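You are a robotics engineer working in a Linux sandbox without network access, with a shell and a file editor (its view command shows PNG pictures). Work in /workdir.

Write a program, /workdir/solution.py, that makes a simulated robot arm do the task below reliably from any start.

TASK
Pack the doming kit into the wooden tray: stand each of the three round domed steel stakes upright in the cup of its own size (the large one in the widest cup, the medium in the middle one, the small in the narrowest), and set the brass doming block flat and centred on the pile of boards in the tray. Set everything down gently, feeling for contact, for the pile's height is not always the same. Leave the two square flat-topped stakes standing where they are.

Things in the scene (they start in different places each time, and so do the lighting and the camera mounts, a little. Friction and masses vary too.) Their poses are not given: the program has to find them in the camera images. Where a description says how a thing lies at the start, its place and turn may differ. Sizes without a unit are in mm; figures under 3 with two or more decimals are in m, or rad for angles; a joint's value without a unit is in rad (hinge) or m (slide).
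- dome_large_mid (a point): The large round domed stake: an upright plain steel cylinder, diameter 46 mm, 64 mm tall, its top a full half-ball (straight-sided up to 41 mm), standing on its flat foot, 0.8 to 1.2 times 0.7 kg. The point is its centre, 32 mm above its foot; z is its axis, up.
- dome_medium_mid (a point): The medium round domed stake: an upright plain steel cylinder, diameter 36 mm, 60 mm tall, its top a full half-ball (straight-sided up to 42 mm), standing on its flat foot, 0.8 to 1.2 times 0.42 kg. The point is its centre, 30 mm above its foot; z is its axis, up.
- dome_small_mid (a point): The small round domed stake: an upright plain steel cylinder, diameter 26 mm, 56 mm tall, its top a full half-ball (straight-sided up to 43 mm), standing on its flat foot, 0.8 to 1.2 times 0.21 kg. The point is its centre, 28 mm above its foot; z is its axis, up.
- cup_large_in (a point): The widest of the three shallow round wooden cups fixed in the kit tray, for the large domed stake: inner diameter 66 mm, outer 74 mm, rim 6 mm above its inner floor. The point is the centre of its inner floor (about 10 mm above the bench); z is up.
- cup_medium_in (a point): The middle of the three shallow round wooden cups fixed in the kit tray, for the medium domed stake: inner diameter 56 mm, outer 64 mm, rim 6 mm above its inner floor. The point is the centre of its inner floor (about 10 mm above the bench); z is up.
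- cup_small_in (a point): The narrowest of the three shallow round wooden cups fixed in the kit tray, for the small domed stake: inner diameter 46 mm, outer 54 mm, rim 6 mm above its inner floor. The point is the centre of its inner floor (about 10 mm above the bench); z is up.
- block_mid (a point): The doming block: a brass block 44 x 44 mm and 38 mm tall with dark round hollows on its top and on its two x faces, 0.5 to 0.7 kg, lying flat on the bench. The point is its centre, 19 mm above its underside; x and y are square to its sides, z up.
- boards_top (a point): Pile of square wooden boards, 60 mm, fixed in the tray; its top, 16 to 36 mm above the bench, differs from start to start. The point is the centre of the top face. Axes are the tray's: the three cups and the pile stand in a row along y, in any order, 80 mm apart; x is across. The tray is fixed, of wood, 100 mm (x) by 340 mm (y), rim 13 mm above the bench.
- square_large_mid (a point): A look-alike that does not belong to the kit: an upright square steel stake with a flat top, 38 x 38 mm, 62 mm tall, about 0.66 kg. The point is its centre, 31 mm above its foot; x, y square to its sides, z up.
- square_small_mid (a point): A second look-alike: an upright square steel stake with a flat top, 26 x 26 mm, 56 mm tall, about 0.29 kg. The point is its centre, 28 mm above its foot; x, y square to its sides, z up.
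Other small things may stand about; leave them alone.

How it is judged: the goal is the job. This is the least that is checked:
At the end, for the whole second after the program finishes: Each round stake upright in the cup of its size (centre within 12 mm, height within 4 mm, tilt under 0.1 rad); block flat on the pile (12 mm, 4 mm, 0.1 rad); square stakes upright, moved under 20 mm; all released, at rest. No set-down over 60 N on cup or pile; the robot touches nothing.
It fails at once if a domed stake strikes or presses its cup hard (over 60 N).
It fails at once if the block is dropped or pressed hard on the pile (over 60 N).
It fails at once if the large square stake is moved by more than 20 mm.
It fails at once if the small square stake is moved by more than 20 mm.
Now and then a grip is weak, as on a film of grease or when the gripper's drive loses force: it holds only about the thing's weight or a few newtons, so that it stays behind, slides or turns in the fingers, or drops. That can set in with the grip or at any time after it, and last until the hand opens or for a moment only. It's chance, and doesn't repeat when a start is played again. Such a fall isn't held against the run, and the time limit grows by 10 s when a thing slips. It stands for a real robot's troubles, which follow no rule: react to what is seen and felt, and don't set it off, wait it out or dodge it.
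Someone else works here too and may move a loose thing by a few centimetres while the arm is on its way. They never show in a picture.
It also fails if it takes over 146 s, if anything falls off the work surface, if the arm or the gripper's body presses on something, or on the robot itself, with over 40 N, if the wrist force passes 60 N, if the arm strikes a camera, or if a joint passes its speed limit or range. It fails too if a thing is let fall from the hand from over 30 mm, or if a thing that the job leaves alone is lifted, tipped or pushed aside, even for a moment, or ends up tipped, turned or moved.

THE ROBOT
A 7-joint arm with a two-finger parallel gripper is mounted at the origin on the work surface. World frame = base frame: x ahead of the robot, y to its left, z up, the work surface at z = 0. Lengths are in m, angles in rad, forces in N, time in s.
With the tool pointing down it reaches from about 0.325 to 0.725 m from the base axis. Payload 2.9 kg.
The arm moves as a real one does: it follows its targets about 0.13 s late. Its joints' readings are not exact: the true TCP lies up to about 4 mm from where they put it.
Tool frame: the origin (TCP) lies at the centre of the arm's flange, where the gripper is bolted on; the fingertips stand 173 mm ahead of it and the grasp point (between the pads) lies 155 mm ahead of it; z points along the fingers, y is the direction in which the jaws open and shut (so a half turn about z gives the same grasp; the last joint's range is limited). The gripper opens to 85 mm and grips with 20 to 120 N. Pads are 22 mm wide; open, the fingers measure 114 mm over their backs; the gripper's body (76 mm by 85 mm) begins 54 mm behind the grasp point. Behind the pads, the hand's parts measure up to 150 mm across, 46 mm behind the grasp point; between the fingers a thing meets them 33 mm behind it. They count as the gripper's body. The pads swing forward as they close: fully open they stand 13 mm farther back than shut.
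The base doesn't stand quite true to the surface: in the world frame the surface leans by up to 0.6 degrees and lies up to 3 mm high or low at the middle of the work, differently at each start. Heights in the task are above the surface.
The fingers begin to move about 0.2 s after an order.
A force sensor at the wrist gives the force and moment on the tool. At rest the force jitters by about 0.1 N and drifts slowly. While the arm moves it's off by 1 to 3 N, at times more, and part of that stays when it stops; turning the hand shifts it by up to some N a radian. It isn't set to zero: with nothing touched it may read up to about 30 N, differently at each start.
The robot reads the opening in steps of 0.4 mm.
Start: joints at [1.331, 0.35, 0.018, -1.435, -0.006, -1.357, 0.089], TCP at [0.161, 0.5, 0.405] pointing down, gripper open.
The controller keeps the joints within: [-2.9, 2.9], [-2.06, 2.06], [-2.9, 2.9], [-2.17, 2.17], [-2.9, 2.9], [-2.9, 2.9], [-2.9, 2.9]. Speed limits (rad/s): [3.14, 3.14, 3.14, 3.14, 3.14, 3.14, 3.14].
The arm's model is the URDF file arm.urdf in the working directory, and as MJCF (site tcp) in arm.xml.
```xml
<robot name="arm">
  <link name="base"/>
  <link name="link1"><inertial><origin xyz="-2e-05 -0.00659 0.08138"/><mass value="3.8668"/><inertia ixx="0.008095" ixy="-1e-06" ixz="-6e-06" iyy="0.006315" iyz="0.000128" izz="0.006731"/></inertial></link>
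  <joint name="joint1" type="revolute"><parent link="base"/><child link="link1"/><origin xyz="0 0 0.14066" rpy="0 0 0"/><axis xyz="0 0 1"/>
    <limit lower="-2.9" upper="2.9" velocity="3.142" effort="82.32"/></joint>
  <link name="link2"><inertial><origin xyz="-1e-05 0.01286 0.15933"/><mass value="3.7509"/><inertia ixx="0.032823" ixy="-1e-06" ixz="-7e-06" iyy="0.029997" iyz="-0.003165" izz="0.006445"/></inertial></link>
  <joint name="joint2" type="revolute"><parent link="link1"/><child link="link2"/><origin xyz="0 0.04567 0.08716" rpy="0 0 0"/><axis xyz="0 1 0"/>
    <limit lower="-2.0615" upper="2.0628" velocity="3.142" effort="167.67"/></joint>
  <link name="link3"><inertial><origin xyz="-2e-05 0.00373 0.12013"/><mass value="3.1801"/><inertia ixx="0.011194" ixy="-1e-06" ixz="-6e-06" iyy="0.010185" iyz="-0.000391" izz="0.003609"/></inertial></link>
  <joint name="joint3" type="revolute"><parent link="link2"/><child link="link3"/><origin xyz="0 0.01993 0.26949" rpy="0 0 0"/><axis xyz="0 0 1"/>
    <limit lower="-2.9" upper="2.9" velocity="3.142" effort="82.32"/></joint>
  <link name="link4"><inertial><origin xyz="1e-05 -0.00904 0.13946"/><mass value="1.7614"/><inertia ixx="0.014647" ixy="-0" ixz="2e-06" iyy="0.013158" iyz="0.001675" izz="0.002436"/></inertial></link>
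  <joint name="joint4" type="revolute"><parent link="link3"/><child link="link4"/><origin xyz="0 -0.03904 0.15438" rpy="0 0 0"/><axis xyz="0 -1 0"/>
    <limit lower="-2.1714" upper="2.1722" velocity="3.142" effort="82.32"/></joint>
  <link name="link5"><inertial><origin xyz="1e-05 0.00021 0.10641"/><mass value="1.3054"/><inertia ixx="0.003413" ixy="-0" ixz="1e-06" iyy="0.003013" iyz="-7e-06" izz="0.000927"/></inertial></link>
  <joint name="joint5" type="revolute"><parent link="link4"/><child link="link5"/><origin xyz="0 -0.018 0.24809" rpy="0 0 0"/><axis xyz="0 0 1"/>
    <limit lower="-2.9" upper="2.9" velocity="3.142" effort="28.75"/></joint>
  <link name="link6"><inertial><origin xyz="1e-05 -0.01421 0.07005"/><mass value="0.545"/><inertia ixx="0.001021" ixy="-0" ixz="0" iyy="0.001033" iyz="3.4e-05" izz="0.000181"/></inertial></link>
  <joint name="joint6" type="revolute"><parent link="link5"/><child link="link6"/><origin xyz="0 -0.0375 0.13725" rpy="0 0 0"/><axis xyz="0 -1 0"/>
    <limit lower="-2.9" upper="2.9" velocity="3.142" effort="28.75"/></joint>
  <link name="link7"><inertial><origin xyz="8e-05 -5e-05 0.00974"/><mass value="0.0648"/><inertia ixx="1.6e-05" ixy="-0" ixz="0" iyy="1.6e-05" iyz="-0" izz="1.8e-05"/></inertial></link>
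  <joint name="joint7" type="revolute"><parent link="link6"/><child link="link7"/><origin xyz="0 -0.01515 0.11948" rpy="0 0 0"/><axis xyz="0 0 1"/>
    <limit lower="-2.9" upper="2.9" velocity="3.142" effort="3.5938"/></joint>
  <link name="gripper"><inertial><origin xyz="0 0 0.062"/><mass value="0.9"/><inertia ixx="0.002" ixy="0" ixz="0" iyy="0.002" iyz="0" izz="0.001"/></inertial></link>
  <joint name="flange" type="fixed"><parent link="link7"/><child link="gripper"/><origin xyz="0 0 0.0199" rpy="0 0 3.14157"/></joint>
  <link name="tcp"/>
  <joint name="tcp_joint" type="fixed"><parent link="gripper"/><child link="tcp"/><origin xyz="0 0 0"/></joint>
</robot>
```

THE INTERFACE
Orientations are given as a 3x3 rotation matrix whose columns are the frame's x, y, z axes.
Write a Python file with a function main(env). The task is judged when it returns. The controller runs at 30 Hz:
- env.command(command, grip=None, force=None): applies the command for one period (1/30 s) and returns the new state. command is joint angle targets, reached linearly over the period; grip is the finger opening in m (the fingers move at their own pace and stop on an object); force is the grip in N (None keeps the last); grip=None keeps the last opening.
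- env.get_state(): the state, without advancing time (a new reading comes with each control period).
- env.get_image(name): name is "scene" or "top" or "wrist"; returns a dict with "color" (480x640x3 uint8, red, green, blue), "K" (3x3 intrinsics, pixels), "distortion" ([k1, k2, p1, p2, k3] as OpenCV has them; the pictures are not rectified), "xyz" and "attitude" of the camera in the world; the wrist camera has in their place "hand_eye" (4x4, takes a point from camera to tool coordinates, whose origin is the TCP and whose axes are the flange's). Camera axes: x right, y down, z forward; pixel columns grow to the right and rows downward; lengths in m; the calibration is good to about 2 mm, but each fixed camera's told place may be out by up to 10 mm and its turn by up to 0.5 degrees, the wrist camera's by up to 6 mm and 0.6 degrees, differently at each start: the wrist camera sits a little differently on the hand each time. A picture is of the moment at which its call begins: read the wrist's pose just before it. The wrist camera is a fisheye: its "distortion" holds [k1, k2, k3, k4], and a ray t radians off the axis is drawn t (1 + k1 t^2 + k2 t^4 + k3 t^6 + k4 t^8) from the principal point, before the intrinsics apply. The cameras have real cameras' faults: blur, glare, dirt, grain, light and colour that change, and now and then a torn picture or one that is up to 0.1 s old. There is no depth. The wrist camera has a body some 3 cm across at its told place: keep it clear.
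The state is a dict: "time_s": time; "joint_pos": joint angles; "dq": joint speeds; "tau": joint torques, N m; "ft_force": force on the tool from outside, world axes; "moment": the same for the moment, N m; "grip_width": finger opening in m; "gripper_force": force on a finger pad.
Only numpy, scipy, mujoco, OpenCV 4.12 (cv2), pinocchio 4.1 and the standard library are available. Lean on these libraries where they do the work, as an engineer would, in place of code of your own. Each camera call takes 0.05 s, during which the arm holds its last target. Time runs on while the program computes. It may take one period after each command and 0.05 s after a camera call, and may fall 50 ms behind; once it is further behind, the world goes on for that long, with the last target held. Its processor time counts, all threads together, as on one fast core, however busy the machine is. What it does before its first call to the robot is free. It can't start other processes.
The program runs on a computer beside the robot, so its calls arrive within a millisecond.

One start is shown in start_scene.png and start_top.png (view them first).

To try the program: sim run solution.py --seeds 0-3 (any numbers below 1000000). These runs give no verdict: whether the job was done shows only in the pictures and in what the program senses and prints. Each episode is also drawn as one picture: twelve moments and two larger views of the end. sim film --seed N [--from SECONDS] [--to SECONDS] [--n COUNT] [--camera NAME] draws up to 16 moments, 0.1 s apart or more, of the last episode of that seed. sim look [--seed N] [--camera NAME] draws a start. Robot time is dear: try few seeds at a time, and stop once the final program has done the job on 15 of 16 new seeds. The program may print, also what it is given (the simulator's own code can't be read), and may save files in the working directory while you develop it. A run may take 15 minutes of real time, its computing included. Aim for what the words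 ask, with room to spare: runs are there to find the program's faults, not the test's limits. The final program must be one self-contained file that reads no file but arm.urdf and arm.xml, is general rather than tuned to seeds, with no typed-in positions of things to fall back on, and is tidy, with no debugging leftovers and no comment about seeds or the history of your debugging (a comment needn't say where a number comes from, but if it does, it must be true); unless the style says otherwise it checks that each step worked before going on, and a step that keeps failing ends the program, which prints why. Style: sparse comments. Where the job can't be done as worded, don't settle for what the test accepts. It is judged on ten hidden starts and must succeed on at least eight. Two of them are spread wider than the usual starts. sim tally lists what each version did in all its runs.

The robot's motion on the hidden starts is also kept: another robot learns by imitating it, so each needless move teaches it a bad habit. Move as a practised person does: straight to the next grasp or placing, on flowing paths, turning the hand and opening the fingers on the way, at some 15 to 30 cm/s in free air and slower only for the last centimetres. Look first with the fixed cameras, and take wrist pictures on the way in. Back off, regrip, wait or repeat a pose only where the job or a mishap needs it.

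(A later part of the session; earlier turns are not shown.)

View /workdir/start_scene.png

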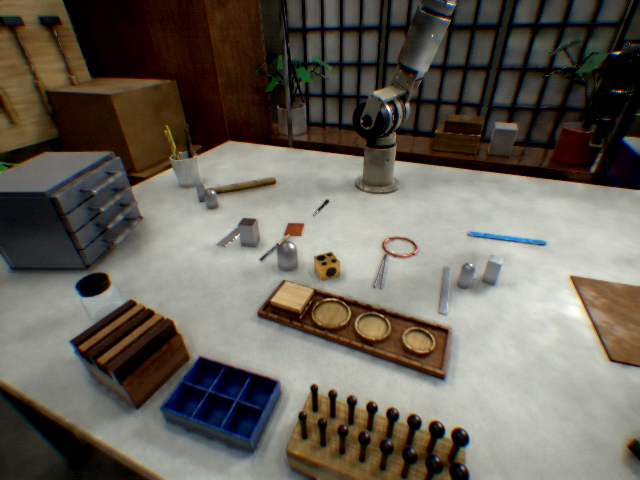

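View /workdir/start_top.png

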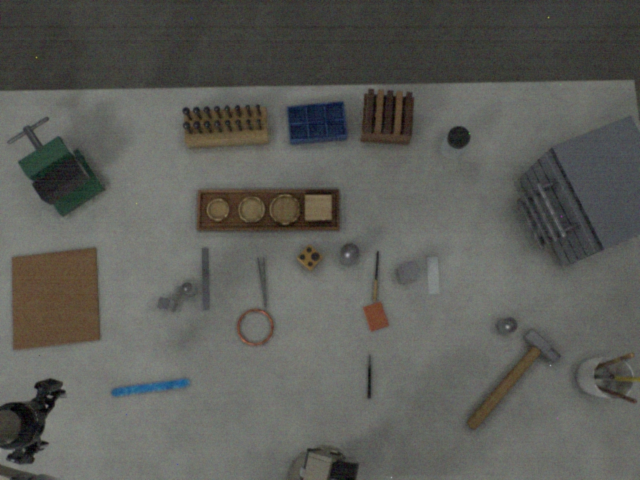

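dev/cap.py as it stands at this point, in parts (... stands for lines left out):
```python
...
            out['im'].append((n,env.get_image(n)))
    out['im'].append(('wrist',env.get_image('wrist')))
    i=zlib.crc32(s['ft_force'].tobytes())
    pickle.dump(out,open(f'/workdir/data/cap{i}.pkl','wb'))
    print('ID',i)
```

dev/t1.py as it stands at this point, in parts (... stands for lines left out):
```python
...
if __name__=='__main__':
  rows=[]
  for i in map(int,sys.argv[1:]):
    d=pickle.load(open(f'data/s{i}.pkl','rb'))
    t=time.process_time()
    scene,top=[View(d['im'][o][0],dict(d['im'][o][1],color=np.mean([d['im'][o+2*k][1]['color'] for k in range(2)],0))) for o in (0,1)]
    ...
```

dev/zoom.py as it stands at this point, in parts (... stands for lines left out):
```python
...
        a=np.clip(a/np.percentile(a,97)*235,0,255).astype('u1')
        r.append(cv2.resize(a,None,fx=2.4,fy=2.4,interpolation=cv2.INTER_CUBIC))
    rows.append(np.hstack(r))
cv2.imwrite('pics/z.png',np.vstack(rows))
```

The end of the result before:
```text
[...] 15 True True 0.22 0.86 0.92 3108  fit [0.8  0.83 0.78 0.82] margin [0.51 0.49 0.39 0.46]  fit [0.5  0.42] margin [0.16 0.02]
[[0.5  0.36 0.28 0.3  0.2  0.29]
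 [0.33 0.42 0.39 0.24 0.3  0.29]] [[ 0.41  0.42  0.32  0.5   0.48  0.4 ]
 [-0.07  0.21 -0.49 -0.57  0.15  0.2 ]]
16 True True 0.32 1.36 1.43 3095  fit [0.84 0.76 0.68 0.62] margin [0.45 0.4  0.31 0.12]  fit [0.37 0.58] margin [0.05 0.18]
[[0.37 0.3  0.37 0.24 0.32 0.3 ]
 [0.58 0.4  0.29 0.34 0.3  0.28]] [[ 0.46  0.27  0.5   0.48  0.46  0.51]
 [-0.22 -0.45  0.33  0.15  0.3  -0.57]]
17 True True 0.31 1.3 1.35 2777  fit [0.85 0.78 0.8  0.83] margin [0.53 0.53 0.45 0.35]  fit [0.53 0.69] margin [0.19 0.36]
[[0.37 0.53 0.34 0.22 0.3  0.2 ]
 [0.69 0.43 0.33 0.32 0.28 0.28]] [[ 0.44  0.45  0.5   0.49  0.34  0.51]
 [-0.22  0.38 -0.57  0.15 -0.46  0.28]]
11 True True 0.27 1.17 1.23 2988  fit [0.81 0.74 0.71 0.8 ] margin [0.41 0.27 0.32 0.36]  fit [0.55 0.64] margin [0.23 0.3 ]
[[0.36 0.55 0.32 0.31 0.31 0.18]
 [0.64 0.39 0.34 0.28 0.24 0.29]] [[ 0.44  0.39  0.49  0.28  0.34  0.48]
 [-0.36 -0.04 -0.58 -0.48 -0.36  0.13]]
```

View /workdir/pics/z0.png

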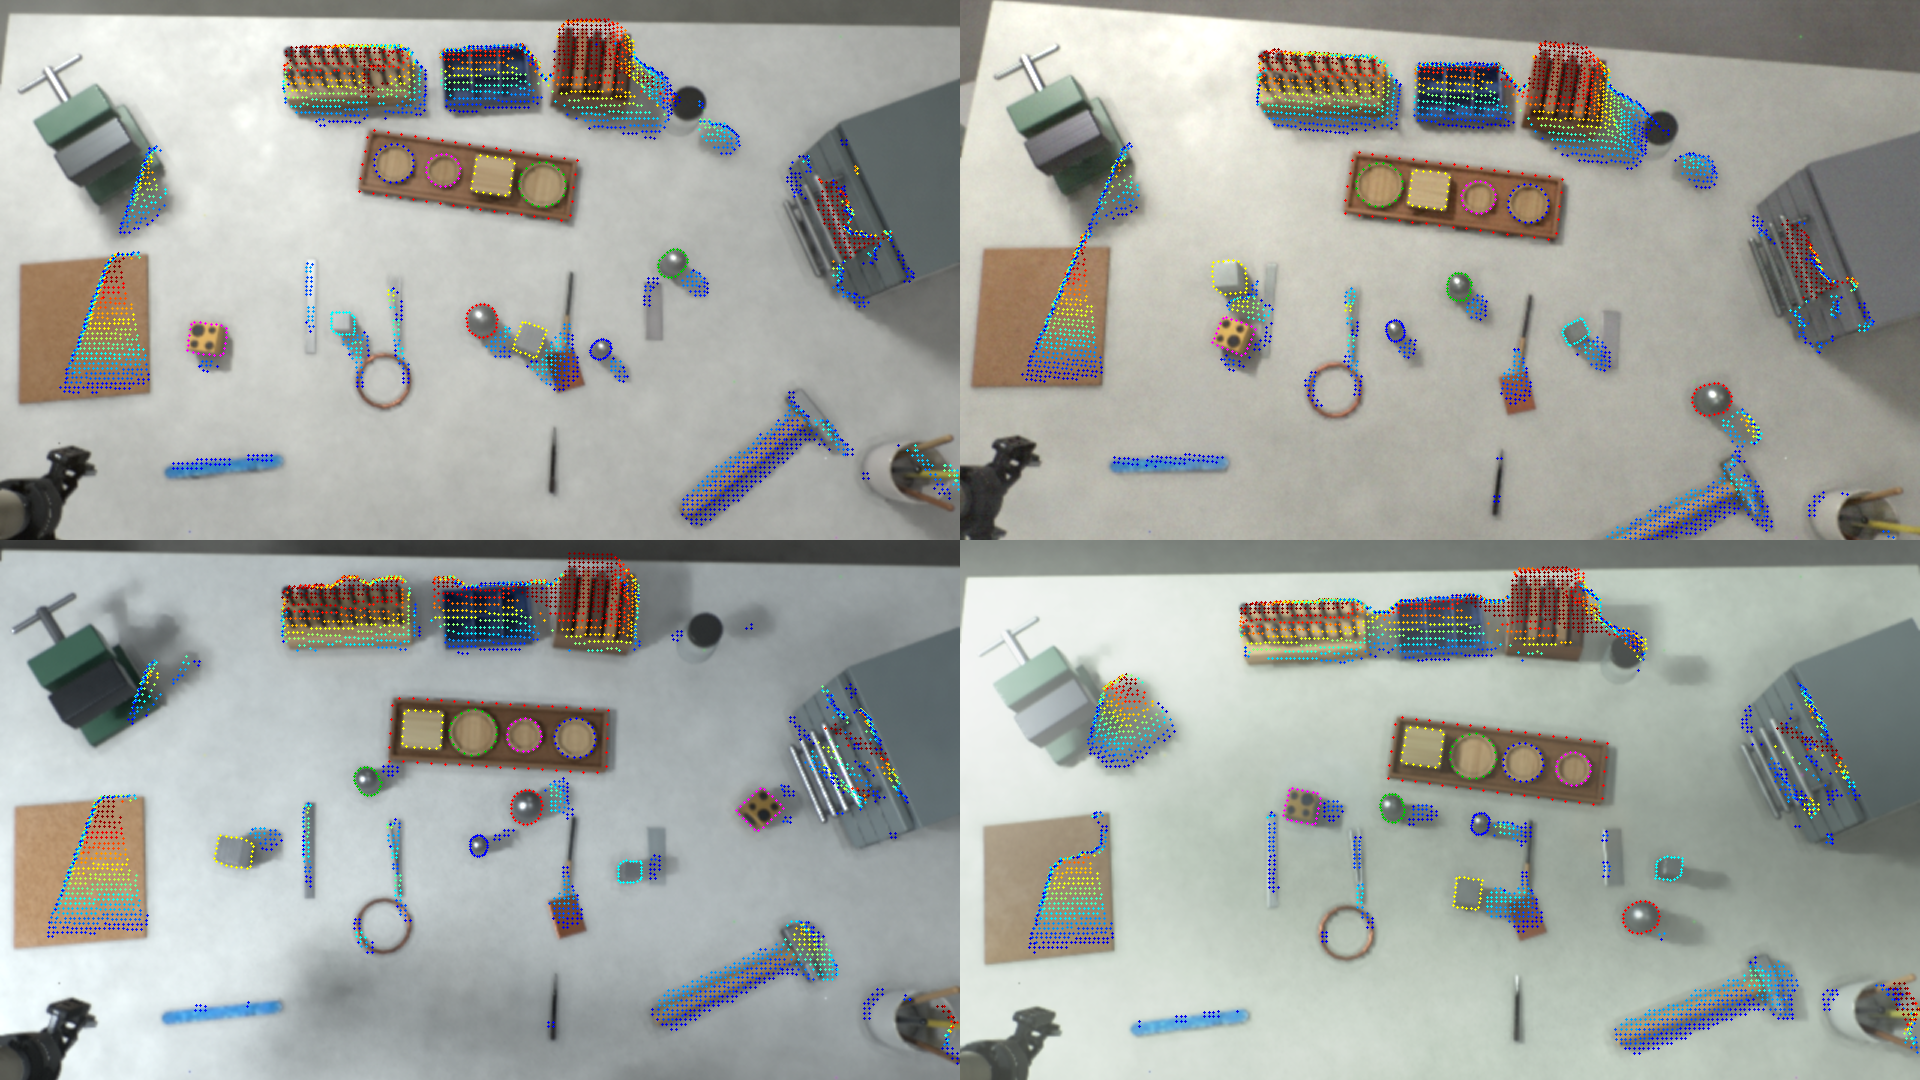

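```bash
cd /workdir; python - <<'E'
s=open('dev/vision.py').read()
s=s.replace('''            stuff = np.uint8((view.shade() > 0.25) | (np.abs(view.warmth()) > 0.13) | (edge > 0.55))
            stuff = cv2.morphologyEx(stuff, cv2.MORPH_CLOSE, np.ones((7, 7)))
''','''            stuff = np.uint8((view.shade() > 0.25) | (np.abs(view.warmth()) > 0.13))
            bulky = cv2.morphologyEx(stuff | np.uint8(edge > 0.4), cv2.MORPH_CLOSE, np.ones((13, 13)))
            bulky = cv2.morphologyEx(bulky, cv2.MORPH_OPEN, np.ones((41, 41)))
            stuff = cv2.morphologyEx(stuff, cv2.MORPH_CLOSE, np.ones((3, 3))) | bulky
''')
open('dev/vision.py','w').write(s)
E
OMP_NUM_THREADS=1 python dev/t1.py 15 16 17 11 >/dev/null
python - <<'E'
import re
s=open('/workdir/dev/vision.py').read()
s='\n'.join(l for l in s.split('\n') if 'self.dbg' not in l)
s=s.replace('''FULL_OPENING = 0.085
''','''FULL_OPENING = 0.085
GRASP_POINT = 0.155
GRIP_FORCE = 80.0
PERIOD, SHUTTER = 1 / 30, 0.05
CRUISE, CREEP, ACCELERATION = 0.27, 0.018, 0.7
''')
s=s.replace('''        self.radius = r if self.domed else r * np.sqrt(2)
''','''        self.grasp_height = max(self.height - 0.026, 0.036) if self.domed else 0.029
        self.opening = min(self.width + 0.030, FULL_OPENING)
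''')
s=s.replace('''    def visible(self, uv):
''','''    def visible(self, uv, behind=HAND):
''').replace("self.hidden[v.clip(0, h - 1), u.clip(0, w - 1)] == 0)","self.hidden[v.clip(0, h - 1), u.clip(0, w - 1)] & behind == 0)")
s=s.replace("BLUE, GREEN = 2, 1\n","BLUE, GREEN = 2, 1\nHAND, LOOSE = 1, 3\n")
s=s.replace("def hide(self, cloud, margin=3):","def hide(self, cloud, layer, margin=4):").replace("(self.hidden, hull, 1)","(self.hidden, hull, layer)").replace("[hull], True, 1, 2 * margin","[hull], True, layer, 2 * margin")
s=s.replace("HAND, LOOSE = 1, 3","HAND, LOOSE = 1, 2")
s=s.replace("np.maximum(value[best], 0) * self.visible(uv)","np.maximum(value[best], 0)")
s=s.replace('''        weight = trust /''','''        seen = view.visible(uv, part.behind)
        trust = trust * seen
        weight = trust /''').replace("max(view.visible(uv).sum(), 0.5 * len(uv))","max(seen.sum(), 0.5 * len(uv))")
s=s.replace("    keep: object = None\n","    behind: int = HAND\n    keep: object = None\n")
s=s.replace("is_pile=not thing.domed)","is_pile=not thing.domed,\n                    behind=HAND | LOOSE)").replace("BLUE, count=80)\n        return [frame]","BLUE, count=80,\n                     behind=HAND | LOOSE)\n        return [frame]")
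s+='''
    def slot_xy(self, thing):
        return self.on_tray(np.array([[0.0, self.slot[thing], 0.0]]))[0, :2]

    def slot_height(self, thing):
        return self.x[self.TRAY + 2] + (CUP_FLOOR if thing.domed else self.x[self.PILE])

    def foot(self, thing):
        return self.place(np.zeros((1, 3)), self.x[thing.index:thing.index + 4])[0]

    def loosen(self, index, sigma):
        """Allow for the arm's own error changing from one pose to the next."""
        i = np.arange(index, index + 3)
        self.P[i, i] += np.square(sigma)

    def pads(self, view, opening):
        parts = []
        tip = fingertip(opening)
        for side in (-1, 1):
            cloud = box(PAD_WIDTH, PAD_THICKNESS, tip - PAD_LENGTH, tip) + [0, side * (opening + PAD_THICKNESS) / 2, 0]

            def near_tip(points):
                x, _, z = ((points - view.tool.translation) @ view.tool.rotation).T
                return z > tip - np.where(x < 0, 0.018, 0.007)

            parts.append(Part(carried(view.tool, cloud), count=70, behind=0, keep=near_tip))
        return parts

    def calibrate_wrist(self, view, opening):
        """The pads stand at known places on the hand, so they show how the camera sits on it."""
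        shifts = grid(*[np.arange(-0.010, 0.0101, 0.001)] * 2).reshape(-1, 2)
        pads = self.pads(self.aim(view), opening)
        score = sum(view.match(pad.cloud, shifts, count=70, behind=0, keep=pad.keep) for pad in pads)
        return self.fit(view, lambda: pads, (4, 3, 2, 2), shifts[score.argmax()])

    def mask(self, view, opening, held):
        for thing in self.things:
            if thing is not held:
                view.hide(self.body(thing), LOOSE)
        for cloud in hand_clouds(opening):
            view.hide(carried(view.tool, cloud), HAND)
        if held:
            view.hide(carried(view.tool, held.cloud * [1, -1, -1] + (GRASP_POINT + held.grasp_height) * UP), HAND, 8)

    def search(self, view, thing, reach):
        """The best match for the thing within reach of where it is thought to be: score, shift and turn."""
        pose = self.x[thing.index:thing.index + 4]
        shifts = grid(*[np.arange(-reach, reach + 1e-6, 0.003)] * 2).reshape(-1, 2)
        shifts = shifts[np.linalg.norm(shifts, axis=1) <= reach + 1e-6]
        for other in self.things:
            if other is not thing:
                apart = np.linalg.norm(pose[:2] + shifts - self.xy(other), axis=1)
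                shifts = shifts[(apart > 0.025) | (np.linalg.norm(shifts, axis=1) < 0.004)]
        turns = [0.0] if thing.domed or reach < 0.02 else np.arange(-2, 4) * np.pi / 12
        scores = np.array([view.match(self.place(thing.shape(thing.lying), pose + [0, 0, 0, extra]), shifts,
                                      thing.channel, blur=1.6) for extra in turns])
        k, n = np.unravel_index(scores.argmax(), scores.shape)
        return scores[k, n], shifts[n], turns[k]

    def track(self, view, target):
        """Update from a wrist picture. Returns whether the target was seen, and whether it had moved."""
        self.loosen(target.index, [0.001, 0.001, 0.0003])
        score, shift, extra = self.search(view, target, 0.009)
        moved = False
        if score < 0.45:
            far = self.search(view, target, 0.06)
            if far[0] > max(score + 0.08, 0.3):
                (score, shift, extra), moved = far, True
        self.log = [score, shift, moved]
        if score < 0.25:
            return False, False
        if moved:
            self.relocate(target, self.xy(target) + shift, self.yaw(target) + extra, self.x[target.index + 2])
        else:
            self.x[target.index:target.index + 2] += shift
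        return True, moved

    def obstacles(self, without):
        """Points on the upper parts of the known things and of the tray."""
        points = [self.on_tray(border(*TRAY_SIZE[:2], CUP_RIM)),
                  self.on_tray(border(PILE_SIDE, PILE_SIDE, self.x[self.PILE]) + [0, self.slot[self.kit[-1]], 0])]
        for thing in self.things:
            if thing is without:
                continue
            if thing.domed:
                points.append(self.body(thing)[::5])
            else:
                rims = np.vstack([border(thing.width, thing.width, z * thing.height) for z in (0.5, 1)])
                points.append(self.place(rims, self.x[thing.index:thing.index + 4]))
        return np.vstack(points)


def border(sx, sy, z):
    points = grid(*[np.linspace(-s / 2, s / 2, int(s / 0.012) + 2) for s in (sx, sy)])
    points = np.vstack([points[0], points[-1], points[1:-1, 0], points[1:-1, -1]])
    return np.c_[points, np.full(len(points), z)]


def carried(tool, cloud):
    return cloud @ tool.rotation.T + tool.translation


def hand_clouds(opening):
    """Convex pieces that cover the hand as the wrist camera sees it, in the tool frame."""
    tip, half = fingertip(opening), opening / 2
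    clouds = [box(0.076, 0.085, 0.06, 0.075)]
    for side in (-1, 1):
        pad = box(PAD_WIDTH, 0.012, tip - 0.045, tip) + [0, half + 0.006, 0]
        knuckle = box(0.036, 0.014, tip - 0.048, tip - 0.040) + [0, half + 0.008, 0]
        inner = np.vstack([knuckle, box(0.039, 0.014, 0.07, 0.07) + [0, 0.013, 0]])
        outer = np.vstack([knuckle, knuckle + [0, 0.018, -0.006], box(0.03, 0.03, 0.065, 0.065) + [0, 0.05, 0]])
        clouds += [cloud * [1, side, 1] for cloud in (pad, inner, outer)]
    return clouds


def hand_boxes(opening, held=None):
    """Lower and upper corners of boxes that cover the hand, in the tool frame folded about y = 0."""
    tip, half = fingertip(opening), opening / 2
    boxes = [[(-0.012, half, 0.1), (0.012, half + 0.0145, tip)],
             [(-0.020, -1, 0.0), (0.020, max(half + 0.033, 0.064), tip - 0.038)],
             [(-0.040, -1, -0.2), (0.040, 0.043, 0.101)],
             [(0.0, -1, -0.02), (0.100, 0.032, 0.052)]]
    if held:
        r = held.width / 2
        boxes.append([(-r, -1, 0.1), (r, r, GRASP_POINT + held.grasp_height)])
    return np.float32(boxes)


def attitude(pose):
    """A pose is the grasp point's x, y, z, the hand's yaw, and its tilt from pointing straight down."""
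    c, s = np.cos(pose[4]), np.sin(pose[4])
    return turn(pose[3]) @ np.array([[c, 0, -s], [0, -1, 0], [-s, 0, -c]])


def clearance(poses, boxes, points):
    """For each pose, the hand's distance to the nearest of the points; negative if inside."""
    low, high = poses[:, :2].min(0) - 0.13, poses[:, :2].max(0) + 0.13
    points = points[((points[:, :2] > low) & (points[:, :2] < high)).all(1)]
    if not len(points):
        return np.ones(len(poses))
    local = np.float32((points - poses[:, None, :3]) @ np.array([attitude(pose) for pose in poses]))
    x, y, z = local[..., 0], np.abs(local[..., 1]), local[..., 2] + GRASP_POINT
    nearest = np.ones(len(poses))
    for low, high in boxes:
        dx, dy, dz = (np.maximum(a - v, v - b) for v, a, b in zip((x, y, z), low, high))
        outside = np.sqrt(np.maximum(dx, 0) ** 2 + np.maximum(dy, 0) ** 2 + np.maximum(dz, 0) ** 2)
        nearest = np.minimum(nearest, (outside + np.minimum(np.maximum(np.maximum(dx, dy), dz), 0)).min(1))
    return nearest


def smoothstep(u):
    u = np.clip(u, 0, 1)
    return u * u * (3 - 2 * u)


def arch(start, end, count, from_rest=True):
    """A curve that leaves straight up and arrives straight down, turning the hand on the way."""
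    u = np.linspace(0, 1, count)[:, None]
    poses = start + smoothstep(u) * (end - start)
    across = np.linalg.norm(end[:2] - start[:2])
    handle = min(0.02 + 0.16 * across, 0.5 * across, 0.07)
    if from_rest:
        first = start[:3] + (handle + 0.6 * max(end[2] - start[2], 0)) * UP
    else:
        first = start[:3] + (end - start)[:3] * [0.35, 0.35, 0.2]
    second = end[:3] + (handle + 0.6 * max(start[2] - end[2], 0)) * UP
    poses[:, :3] = (1 - u) ** 3 * start[:3] + 3 * u * (1 - u) * ((1 - u) * first + u * second) + u ** 3 * end[:3]
    return poses


def raised(pose, height):
    return pose + [0, 0, height, 0, 0]


class Path:
    """Poses by arc length, with the highest speed at each that still allows braking for what follows."""

    METRIC = np.array([1, 1, 1, 0.18, 0.25])

    def __init__(self, poses, end_speed=0.0, last_speed=CRUISE):
        gaps = np.linalg.norm(np.diff(poses, axis=0) * self.METRIC, axis=1)
        along = np.r_[0, np.cumsum(gaps + 1e-9)]
        self.length = along[-1]
        self.s = np.linspace(0, self.length, int(self.length / 0.003) + 3)
        self.poses = np.array([np.interp(self.s, along, column) for column in poses.T]).T
        ds = self.s[1]
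        bend = np.linalg.norm(np.diff(self.poses[:, :3], 2, axis=0), axis=1) / ds ** 2
        self.limit = np.minimum(CRUISE, np.sqrt(1.0 / np.r_[1e-3, bend + 1e-3, 1e-3]))
        self.limit[self.s > self.length - 0.02] = self.limit[self.s > self.length - 0.02].clip(None, last_speed)
        self.limit[-1] = end_speed
        for k in range(len(self.s) - 2, -1, -1):
            self.limit[k] = min(self.limit[k], np.sqrt(self.limit[k + 1] ** 2 + 2 * ACCELERATION * ds))

    def at(self, s):
        return np.array([np.interp(s, self.s, column) for column in self.poses.T])

    def speed(self, s):
        return np.sqrt(np.interp(s, self.s, self.limit ** 2))


class Arm:
    def __init__(self):
        self.model = pin.buildModelFromUrdf(os.path.join(os.path.dirname(os.path.abspath(__file__)), "arm.urdf"))
        self.data = self.model.createData()
        self.tcp = self.model.getFrameId("tcp")

    def connect(self, env):
        self.env = env
        self.state = env.get_state()
        self.q = np.array(self.state["joint_pos"])
        self.pose = np.zeros(5)
        self.pose[3] = self.q[0] - self.q[6]
        self.pose = self.actual()
        self.grip = FULL_OPENING

    @property
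    def time(self):
        return self.state["time_s"]

    @property
    def opening(self):
        return self.state["grip_width"]

    @property
    def force(self):
        return np.array(self.state["ft_force"])

    def tool(self, q):
        pin.framesForwardKinematics(self.model, self.data, np.asarray(q))
        return self.data.oMf[self.tcp].copy()

    def actual(self):
        tool = self.tool(self.state["joint_pos"])
        R = tool.rotation
        yaw = self.pose[3] + wrap(np.arctan2(R[0, 1], -R[1, 1]) - self.pose[3])
        return np.r_[tool.translation + GRASP_POINT * R[:, 2], yaw, np.arctan2(-R[2, 0], -R[2, 2])]

    def solve(self, pose, q, rounds=3):
        """Joint angles for the pose; the spare freedom keeps the elbow up."""
        R = attitude(pose)
        goal = pose[:3] - GRASP_POINT * R[:, 2]
        limit = self.model.upperPositionLimit - 0.04
        for _ in range(rounds):
            tool = self.tool(q)
            error = np.r_[goal - tool.translation, pin.log3(R @ tool.rotation.T)]
            J = pin.computeFrameJacobian(self.model, self.data, q, self.tcp, pin.LOCAL_WORLD_ALIGNED)
            inverse = J.T @ np.linalg.inv(J @ J.T + 1e-5 * np.eye(6))
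            ease = -0.05 * q * [0, 0, 1, 0, 0, 0, 0]
            q = np.clip(q + (inverse @ (error - J @ ease) + ease).clip(-0.3, 0.3), -limit, limit)
        return q

    def step(self, pose=None):
        if pose is not None:
            self.pose = pose
            change = self.solve(pose, self.q) - self.q
            self.q = self.q + change / max(1.0, np.abs(change).max() / (2.7 * PERIOD))
        self.state = self.env.command(self.q, grip=self.grip, force=GRIP_FORCE)

    def look(self, name):
        if name != "wrist":
            view = View(name, self.env.get_image(name))
        else:
            state = self.env.get_state()
            picture = self.env.get_image(name)
            q = np.array(state["joint_pos"])
            J = pin.computeFrameJacobian(self.model, self.data, q, self.tcp, pin.LOCAL)
            twist = pin.SE3(np.array(picture["hand_eye"])).actInv(pin.Motion(J @ state["dq"]))
            view = View(name, picture, self.tool(q), twist.vector)
            view.opening = state["grip_width"]
        self.state = self.env.get_state()
        return view


class Failure(Exception):
    """The job cannot go on."""


class Mishap(Exception):
    """A step went wrong and may be tried again."""


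class Packer:
    def __init__(self, env):
        self.arm, self.world = Arm(), World()
        self.arm.connect(env)

    def still(self, name):
        """The mean of two pictures from a fixed camera, for less grain."""
        view, second = self.arm.look(name), self.arm.look(name)
        view.color = cv2.addWeighted(view.color, 0.5, second.color, 0.5, 0)
        return view

    def survey(self):
        for _ in range(3):
            self.world = world = World()
            top, scene = self.still("top"), self.still("scene")
            if world.find_tray(top, scene) and world.find_things(top, scene):
                world.find_clutter(top, scene)
                break
        else:
            raise Failure("the fixed cameras do not show the tray and the whole kit")
        view = self.arm.look("wrist")
        print("pads", world.calibrate_wrist(view, view.opening), world.x[12:18].round(4))

    def crowding(self, poses, boxes, without):
        """A cost that grows as the hand nears other things; the clutter map is the less certain."""
        known = clearance(poses, boxes, self.world.obstacles(without))
        guessed = clearance(poses, boxes, self.world.clutter)
        return 12 * np.maximum(1 - known / 0.02, 0) ** 2 + 1.5 * np.clip(1 - guessed / 0.015, 0, 1.5) ** 2

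    def grasp_pose(self, thing, yaw):
        if not thing.domed:
            yaw += wrap(self.world.yaw(thing) - yaw, np.pi / 2)
        return np.r_[self.world.foot(thing) + thing.grasp_height * UP, yaw, 0]

    def place_pose(self, thing, yaw):
        world = self.world
        xy = world.slot_xy(thing)
        return np.r_[xy, world.bench(xy) + world.slot_height(thing) + thing.grasp_height, yaw, 0]

    def yaw_choices(self, thing, xy, square_to):
        step = np.pi / 12 if thing.domed else np.pi / 2
        yaws = square_to + step * np.arange(-round(2 * np.pi / step), round(2 * np.pi / step))
        return yaws[np.abs(yaws - np.arctan2(xy[1], xy[0])) < 2.6]

    def place_costs(self, thing):
        world = self.world
        yaws = self.yaw_choices(thing, world.slot_xy(thing), world.x[world.TRAY + 3])
        poses = np.array([self.place_pose(thing, yaw) for yaw in yaws])
        return yaws, self.crowding(poses, hand_boxes(thing.width + 0.016), thing)

    def choose_grasp(self, thing):
        """The yaw that keeps the fingers clear with the least turning, and what it costs."""
        world = self.world
        yaws = self.yaw_choices(thing, world.xy(thing), self.arm.pose[3] if thing.domed else wrap(world.yaw(thing)))
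        poses = np.array([self.grasp_pose(thing, yaw) for yaw in yaws])
        later, later_cost = self.place_costs(thing)
        cost = self.crowding(poses, hand_boxes(thing.opening), thing) + 0.6 * np.abs(yaws - self.arm.pose[3])
        cost += (later_cost + 0.5 * np.abs(later - yaws[:, None])).min(1)
        return yaws[cost.argmin()], cost.min()

    def next_thing(self):
        def effort(thing):
            return np.linalg.norm(self.world.xy(thing) - self.arm.pose[:2]) + 0.05 * self.choose_grasp(thing)[1]

        return min((thing for thing in self.world.kit if not thing.packed), key=effort)

    def route(self, end, rise, drop, boxes, without):
        """Up by rise, over and down by drop, as low as leaves room to everything on the way."""
        start = self.arm.pose
        points = np.vstack([self.world.obstacles(without), self.world.clutter[self.world.clutter[:, 2] > 0.03]])
        extras = sorted(itertools.product((0, 0.02, 0.04, 0.06), repeat=2), key=sum)
        for up, down in extras:
            curve = raised(start, rise + up * (rise > 0)), raised(end, drop + down)
            room = clearance(arch(*curve, 24, rise > 0), boxes, points)
            if room.min() > min(0.02, room[0] - 0.002, room[-1] - 0.002):
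                break
        return np.vstack([start, arch(*curve, 200, rise > 0), end])

    def follow(self, path, goal=None, watch=None, look=None, hold=None):
        """Run along the path, bending it towards goal() as that changes.

        watch(left) is called each period and ends the move by returning True; look(left) returns what to
        do with a wrist picture, if one is due; hold(lag) gives a length short of the end not yet to be passed.
        """
        arm = self.arm
        s = speed = 0.0
        offset, drift = np.zeros(5), np.zeros(5)
        elapsed, pictured = PERIOD, -1.0
        while True:
            wanted = goal() - path.poses[-1] if goal else np.zeros(5)
            lag = np.linalg.norm((wanted - offset) * Path.METRIC)
            stop = path.length - (hold(lag) if hold else 0)
            use = look(path.length - s) if look and arm.time - pictured > 0.22 else None
            # The target stands still during a picture: run half of that time ahead, and catch up after.
            dt = elapsed + (SHUTTER / 2 if use else 0)
            elapsed = PERIOD + (SHUTTER / 2 if use else 0)
            allowed = path.speed(s + speed * dt)
            if stop < path.length:
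                allowed = min(allowed, np.sqrt(2 * ACCELERATION * max(stop - s - speed * dt, 0)))
            speed = float(np.clip(max(allowed, 0.012 * (stop >= path.length)),
                                  speed - 2.5 * ACCELERATION * dt, speed + ACCELERATION * dt))
            s = min(s + speed * dt, path.length)
            push = 64 * (wanted - offset) - 16 * drift
            drift += push / max(1.0, np.linalg.norm(push * Path.METRIC) / 1.0) * dt
            offset += drift * dt
            arm.step(path.at(s) + offset)
            if watch and watch(path.length - s):
                return True
            if s >= path.length and lag < 0.001:
                return False
            if use:
                pictured = arm.time
                use(arm.look("wrist"))

    def approach(self, thing, rise):
        arm, world = self.arm, self.world
        yaw = self.choose_grasp(thing)[0]
        above = thing.height + 0.018 + fingertip(thing.opening) - GRASP_POINT - thing.grasp_height
        path = Path(self.route(self.grasp_pose(thing, yaw), rise, above, hand_boxes(thing.opening), None), last_speed=0.1)
        world.loosen(thing.index, [0.002, 0.002, 0.001])
        sightings, misses, rest = 0, 0, None

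        def use(view):
            nonlocal yaw, sightings, misses
            world.mask(world.aim(view), view.opening, None)
            seen, moved = world.track(view, thing)
            q = None
            if seen:
                q = world.fit(view, lambda: [world.part(thing)] + world.pads(view, view.opening))
            if moved:
                yaw, sightings = self.choose_grasp(thing)[0], 0
            sightings, misses = (sightings + 1, 0) if seen else (0, misses + 1)
            print("  %.2f" % arm.time, "score %.2f" % world.log[0], world.log[1].round(3), moved, np.round(q or 0, 2), (world.foot(thing) * 1000).round(1), (arm.actual()[:3] * 1000).round())
            if misses > 7:
                raise Mishap(f"the {thing.name} is not where it was")

        def watch(left):
            nonlocal rest
            if path.length - left > rise + 0.01:
                arm.grip = thing.opening
            if left > above:
                rest = arm.force
            elif np.linalg.norm(arm.force - rest) > 14:
                raise Mishap(f"the hand touched something on its way down to the {thing.name}")

        self.follow(path, lambda: self.grasp_pose(thing, yaw), watch,
                    lambda left: use if above - 0.025 < left < above + 0.16 else None,
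                    lambda lag: above if sightings < 2 or lag > 0.005 else 0)

    def grasp(self, thing):
        arm = self.arm
        arm.grip = 0.0
        began, widths = arm.time, []
        while arm.time - began < 2.0:
            arm.step()
            widths.append(arm.opening)
            if len(widths) > 8 and widths[-3] - widths[-1] < 0.0005 and arm.state["gripper_force"] > 30:
                break
        print("grasp", thing.name, arm.time, arm.opening, arm.state["gripper_force"])
        if abs(arm.opening - thing.width) > 0.004:
            raise Mishap(f"the fingers did not close on the {thing.name}")

    def carry(self, thing):
        arm, world = self.arm, self.world
        yaws, cost = self.place_costs(thing)
        yaw = yaws[np.argmin(cost + 0.5 * np.abs(yaws - arm.pose[3]))]
        short = 0.007
        route = self.route(raised(self.place_pose(thing, yaw), short), 0.02, 0.018, hand_boxes(thing.width, thing), thing)
        path = Path(route, CREEP)
        world.loosen(world.TRAY, [0.002, 0.002, 0.001])

        def use(view):
            world.mask(world.aim(view), view.opening, thing)
            shifts = grid(*[np.arange(-0.012, 0.0121, 0.002)] * 2).reshape(-1, 2)
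            score = sum(view.match(p.cloud, shifts, p.channel, p.polarity, 1.0, 32, p.behind) for p in world.tray_parts())
            world.loosen(world.TRAY, [0.0007, 0.0007, 0.0003])
            q = world.fit(view, world.tray_parts, nudge=(world.TRAY, shifts[score.argmax()]))
            print("  %.2f" % arm.time, "tray", shifts[score.argmax()].round(3), np.round(q, 2), (self.place_pose(thing, yaw)[:3] * 1000).round(1), (arm.actual()[:3] * 1000).round())

        def watch(left):
            if arm.opening < thing.width - 0.005:
                raise Mishap(f"the {thing.name} slipped out of the fingers")

        self.follow(path, lambda: raised(self.place_pose(thing, yaw), short), watch,
                    lambda left: use if 0.01 < left < 0.16 else None)
        return self.place_pose(thing, yaw)

    def set_down(self, thing, pose):
        arm = self.arm
        forces = [arm.force[2]]
        while arm.pose[2] > pose[2] - 0.012:
            arm.step(raised(arm.pose, -CREEP * PERIOD))
            forces.append(arm.force[2])
            if forces[-1] - np.median(forces[-10:]) > 9.81 * thing.mass + 3:
                break
        else:
            raise Mishap(f"felt nothing under the {thing.name}")
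        print("contact %.2f" % arm.time, ((arm.actual() - pose) * 1000).round(1), np.round(forces, 1))
        arm.step(raised(arm.pose, arm.actual()[2] - arm.pose[2]))

    def release(self, thing):
        arm, world = self.arm, self.world
        arm.grip = thing.width + 0.016
        began = arm.time
        while arm.opening < thing.width + 0.008 and arm.time - began < 1.5:
            arm.step()
        world.relocate(thing, arm.actual()[:2], arm.pose[3], world.slot_height(thing), 0.003)
        thing.packed = True

    def run(self):
        self.survey()
        rise = 0.0
        while not all(thing.packed for thing in self.world.kit):
            thing = self.next_thing()
            self.approach(thing, rise)
            self.grasp(thing)
            self.set_down(thing, self.carry(thing))
            self.release(thing)
            rise = thing.height - thing.grasp_height + 0.024
        self.follow(Path(np.array([self.arm.pose, raised(self.arm.pose, rise + 0.04)])))
        for name in ("wrist", "scene", "top"):
            self.arm.look(name)


def main(env):
    try:
        Packer(env).run()
    except (Failure, Mishap) as reason:
        print("Stopped:", reason)
        for k in range(40):
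            env.command(env.get_state()["joint_pos"])
        for name in ("wrist", "scene", "top"):
            env.get_image(name)
'''
s=s.replace('''blur=1.0, count=32):''','''blur=1.0, count=32, behind=HAND, keep=None):''')
s=s.replace('''self.eye, count)
        normal = np.float32''','''self.eye, count, keep)
        normal = np.float32''').replace("seen = self.visible(uv)\n        return (value * seen).sum(1) / np.maximum(seen.sum(1), 0.7 * count)","seen = self.visible(uv, behind)\n        return (value * seen).sum(1) / np.maximum(seen.sum(1), 0.7 * len(points))")
s=s.replace('''part.count)
        if part.keep:
            keep = part.keep(points)
            points, tangents = points[keep], tangents[keep]
''','''part.count, part.keep)
''').replace("def outline(cloud, eye, count):","def outline(cloud, eye, count, keep=None):")
s=s.replace('''    return points, edge / np.linalg.norm(edge, axis=1, keepdims=True)''','''    kept = keep(points) if keep else slice(None)
    return points[kept], (edge / np.linalg.norm(edge, axis=1, keepdims=True))[kept]''')
s=s.replace("shift=(0, 0)):","shift=(0, 0), nudge=None):").replace('''        self.x = start + step[:n]
        for span''','''        if nudge:
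            step[nudge[0]:nudge[0] + 2] = nudge[1]
        self.x = start + step[:n]
        for span''')
s=s.replace("        for span in spans:\n","        for span in spans:\n")
open('/workdir/solution.py','w').write(s)
E
cat > dev/rec.py <<'E'
import pickle, zlib, sys, traceback
sys.path.insert(0,'/workdir')
import importlib.util
spec=importlib.util.spec_from_file_location('solution','/workdir/solution.py'); S=importlib.util.module_from_spec(spec); sys.modules['solution']=S; spec.loader.exec_module(S)
class Rec:
    def __init__(s,env): s.env=env; s.log=[]
    def command(s,q,grip=None,force=None):
        r=s.env.command(q,grip=grip,force=force); s.log.append(('c',q.copy(),grip,r)); return r
    def get_state(s):
        r=s.env.get_state(); s.log.append(('s',r)); return r
    def get_image(s,n):
        r=s.env.get_image(n); s.log.append(('i',n,r)); return r
def main(env):
    r=Rec(env)
    try: S.main(r)
    except Exception: print(traceback.format_exc())
    finally:
        i=zlib.crc32(r.log[0][1]['ft_force'].tobytes())
        pickle.dump(r.log,open(f'/workdir/data/cap{i}.pkl','wb')); print('ID',i)
E
cat > dev/go.sh <<'E'
cd /workdir; sim run dev/rec.py --seeds $1 > log.txt; awk '/^seed/{s=$2+0} /^ *ID /{print "mv data/cap"$2".pkl data/r"s".pkl"}' log.txt | sh; cat log.txt
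E
cat > dev/t2.py <<'E'
import sys,pickle; sys.path.insert(0,'.')
from solution import *
np.set_printoptions(precision=1,suppress=True,linewidth=200)
arm=Arm(); X=[]; out=[]
for i in range(20):
    d=pickle.load(open(f'data/s{i}.pkl','rb'))
    v=View('wrist',d['im'][6][1],arm.tool(d['s']['joint_pos'])); w=World(); o=d['s']['grip_width']
    q=w.calibrate_wrist(v,o); X.append(w.x[12:18]*1000); print(i,np.array(q)*100,X[-1],np.sqrt(np.diag(w.P))[12:18]*1000)
    if i<6:
        for c in hand_clouds(o): v.hide(carried(v.tool,c),1)
        a=(255*(v.color[...,::-1]/np.percentile(v.color,95)).clip(0,1)**.6).astype('u1'); a[...,1]=np.where(v.hidden>0,a[...,1]*.7,a[...,1])
        a=cv2.resize(a,None,fx=2,fy=2)
        for p in w.pads(v,o):
            for u in v.project(outline(p.cloud,v.eye,p.count,p.keep)[0]): cv2.circle(a,tuple(np.int32((u+.5)*2)),1,(0,0,255),-1)
        out.append(a[520:960,200:1140])
print(np.mean(X,0),np.std(X,0))
cv2.imwrite('pics/z.png',np.vstack([np.hstack(out[i:i+2]) for i in(0,2,4)]))
E
python dev/t2.py
```

View /workdir/pics/z.png

View /workdir/pics/z0.png

```text
0 [72.5 51.2] [-2.6 -4.8  0.5  2.4 -1.2 -0.1] [0.9 0.9 0.8 5.8 5.6 4.4]
1 [61.1 62.1] [ 2.9 -2.5  0.1  1.1  2.3  1.5] [0.9 0.9 0.8 5.8 5.4 4.1]
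2 [76.8 63.3] [-1.7 -4.8 -2.4  2.  -0.1  1.3] [0.9 0.9 0.7 5.8 5.6 4.5]
3 [77.3 53. ] [-0.9 -1.8  2.1  1.3 -1.4 -1.6] [0.9 0.9 0.7 5.8 5.6 4.3]
4 [65.  80.6] [-1.1  1.4 -3.9 -0.3  0.6  2.1] [1.  0.9 0.8 5.8 5.6 4.5]
5 [74.6 68.6] [-2.3  3.3 -1.6 -1.1 -0.4  2.5] [0.9 0.9 0.7 5.8 5.6 4.4]
6 [78.7 16.5] [-1.2 -4.1 -2.5  1.7 -0.9  0. ] [0.9 0.9 0.8 5.8 5.5 3.9]
7 [56.8 61. ] [ 0.7 -0.5  1.4  0.4  1.   2.5] [0.9 0.9 0.8 5.8 5.4 3.8]
8 [64.2 60.7] [ 1.2 -2.   0.6  1.1 -0.6 -3.3] [0.9 0.9 0.8 5.8 5.5 4.2]
9 [57.7 61.7] [-3.  -0.5  1.4  0.3 -1.3  0.4] [0.9 0.9 0.8 5.8 5.4 3.9]
10 [65.1 78.2] [ 2.6 -3.2 -3.9  1.5  1.8  0.1] [1.  0.9 0.7 5.8 5.6 4.4]
11 [65.5 64.1] [-2.6 -4.6 -3.4  1.9 -0.7  0.9] [1.  0.9 0.7 5.8 5.6 4.7]
12 [78.  11.5] [ 1.4 -2.3 -3.4  0.7 -0.4 -2. ] [0.9 0.9 0.8 5.8 5.5 3.9]
13 [78.6 46.2] [-3.6 -2.4  2.1  1.7 -2.6 -1.7] [0.9 0.8 0.7 5.8 5.6 3.9]
14 [63.8 73.6] [-2.2 -3.5 -0.2  1.8 -0.5  0.8] [0.9 0.9 0.7 5.8 5.6 4.6]
15 [79.4  9. ] [ 6.3 -3.2 -3.6  1.2  1.5 -2.9] [1.  0.9 0.9 5.8 5.5 4. ]
16 [77.7 48.9] [ 0.1 -5.2  2.1  2.9 -0.4 -1.6] [0.9 0.8 0.7 5.8 5.6 4.1]
17 [15.9 76.8] [-2.8 -0.8 -2.8  0.2 -0.8 -0.1] [1.  0.9 0.9 5.8 5.6 3.9]
18 [77.3  8.3] [-0.3 -7.2 -3.1  2.9 -1.6 -3.8] [1.  0.9 1.4 5.8 5.6 4. ]
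19 [63.1 62.9] [ 2.  -2.2 -1.   1.1  1.  -0. ] [0.9 0.9 0.7 5.8 5.6 4.6]
[-0.4 -2.5 -1.1  1.2 -0.2 -0.2] [2.5 2.3 2.2 1.  1.2 1.8]
```

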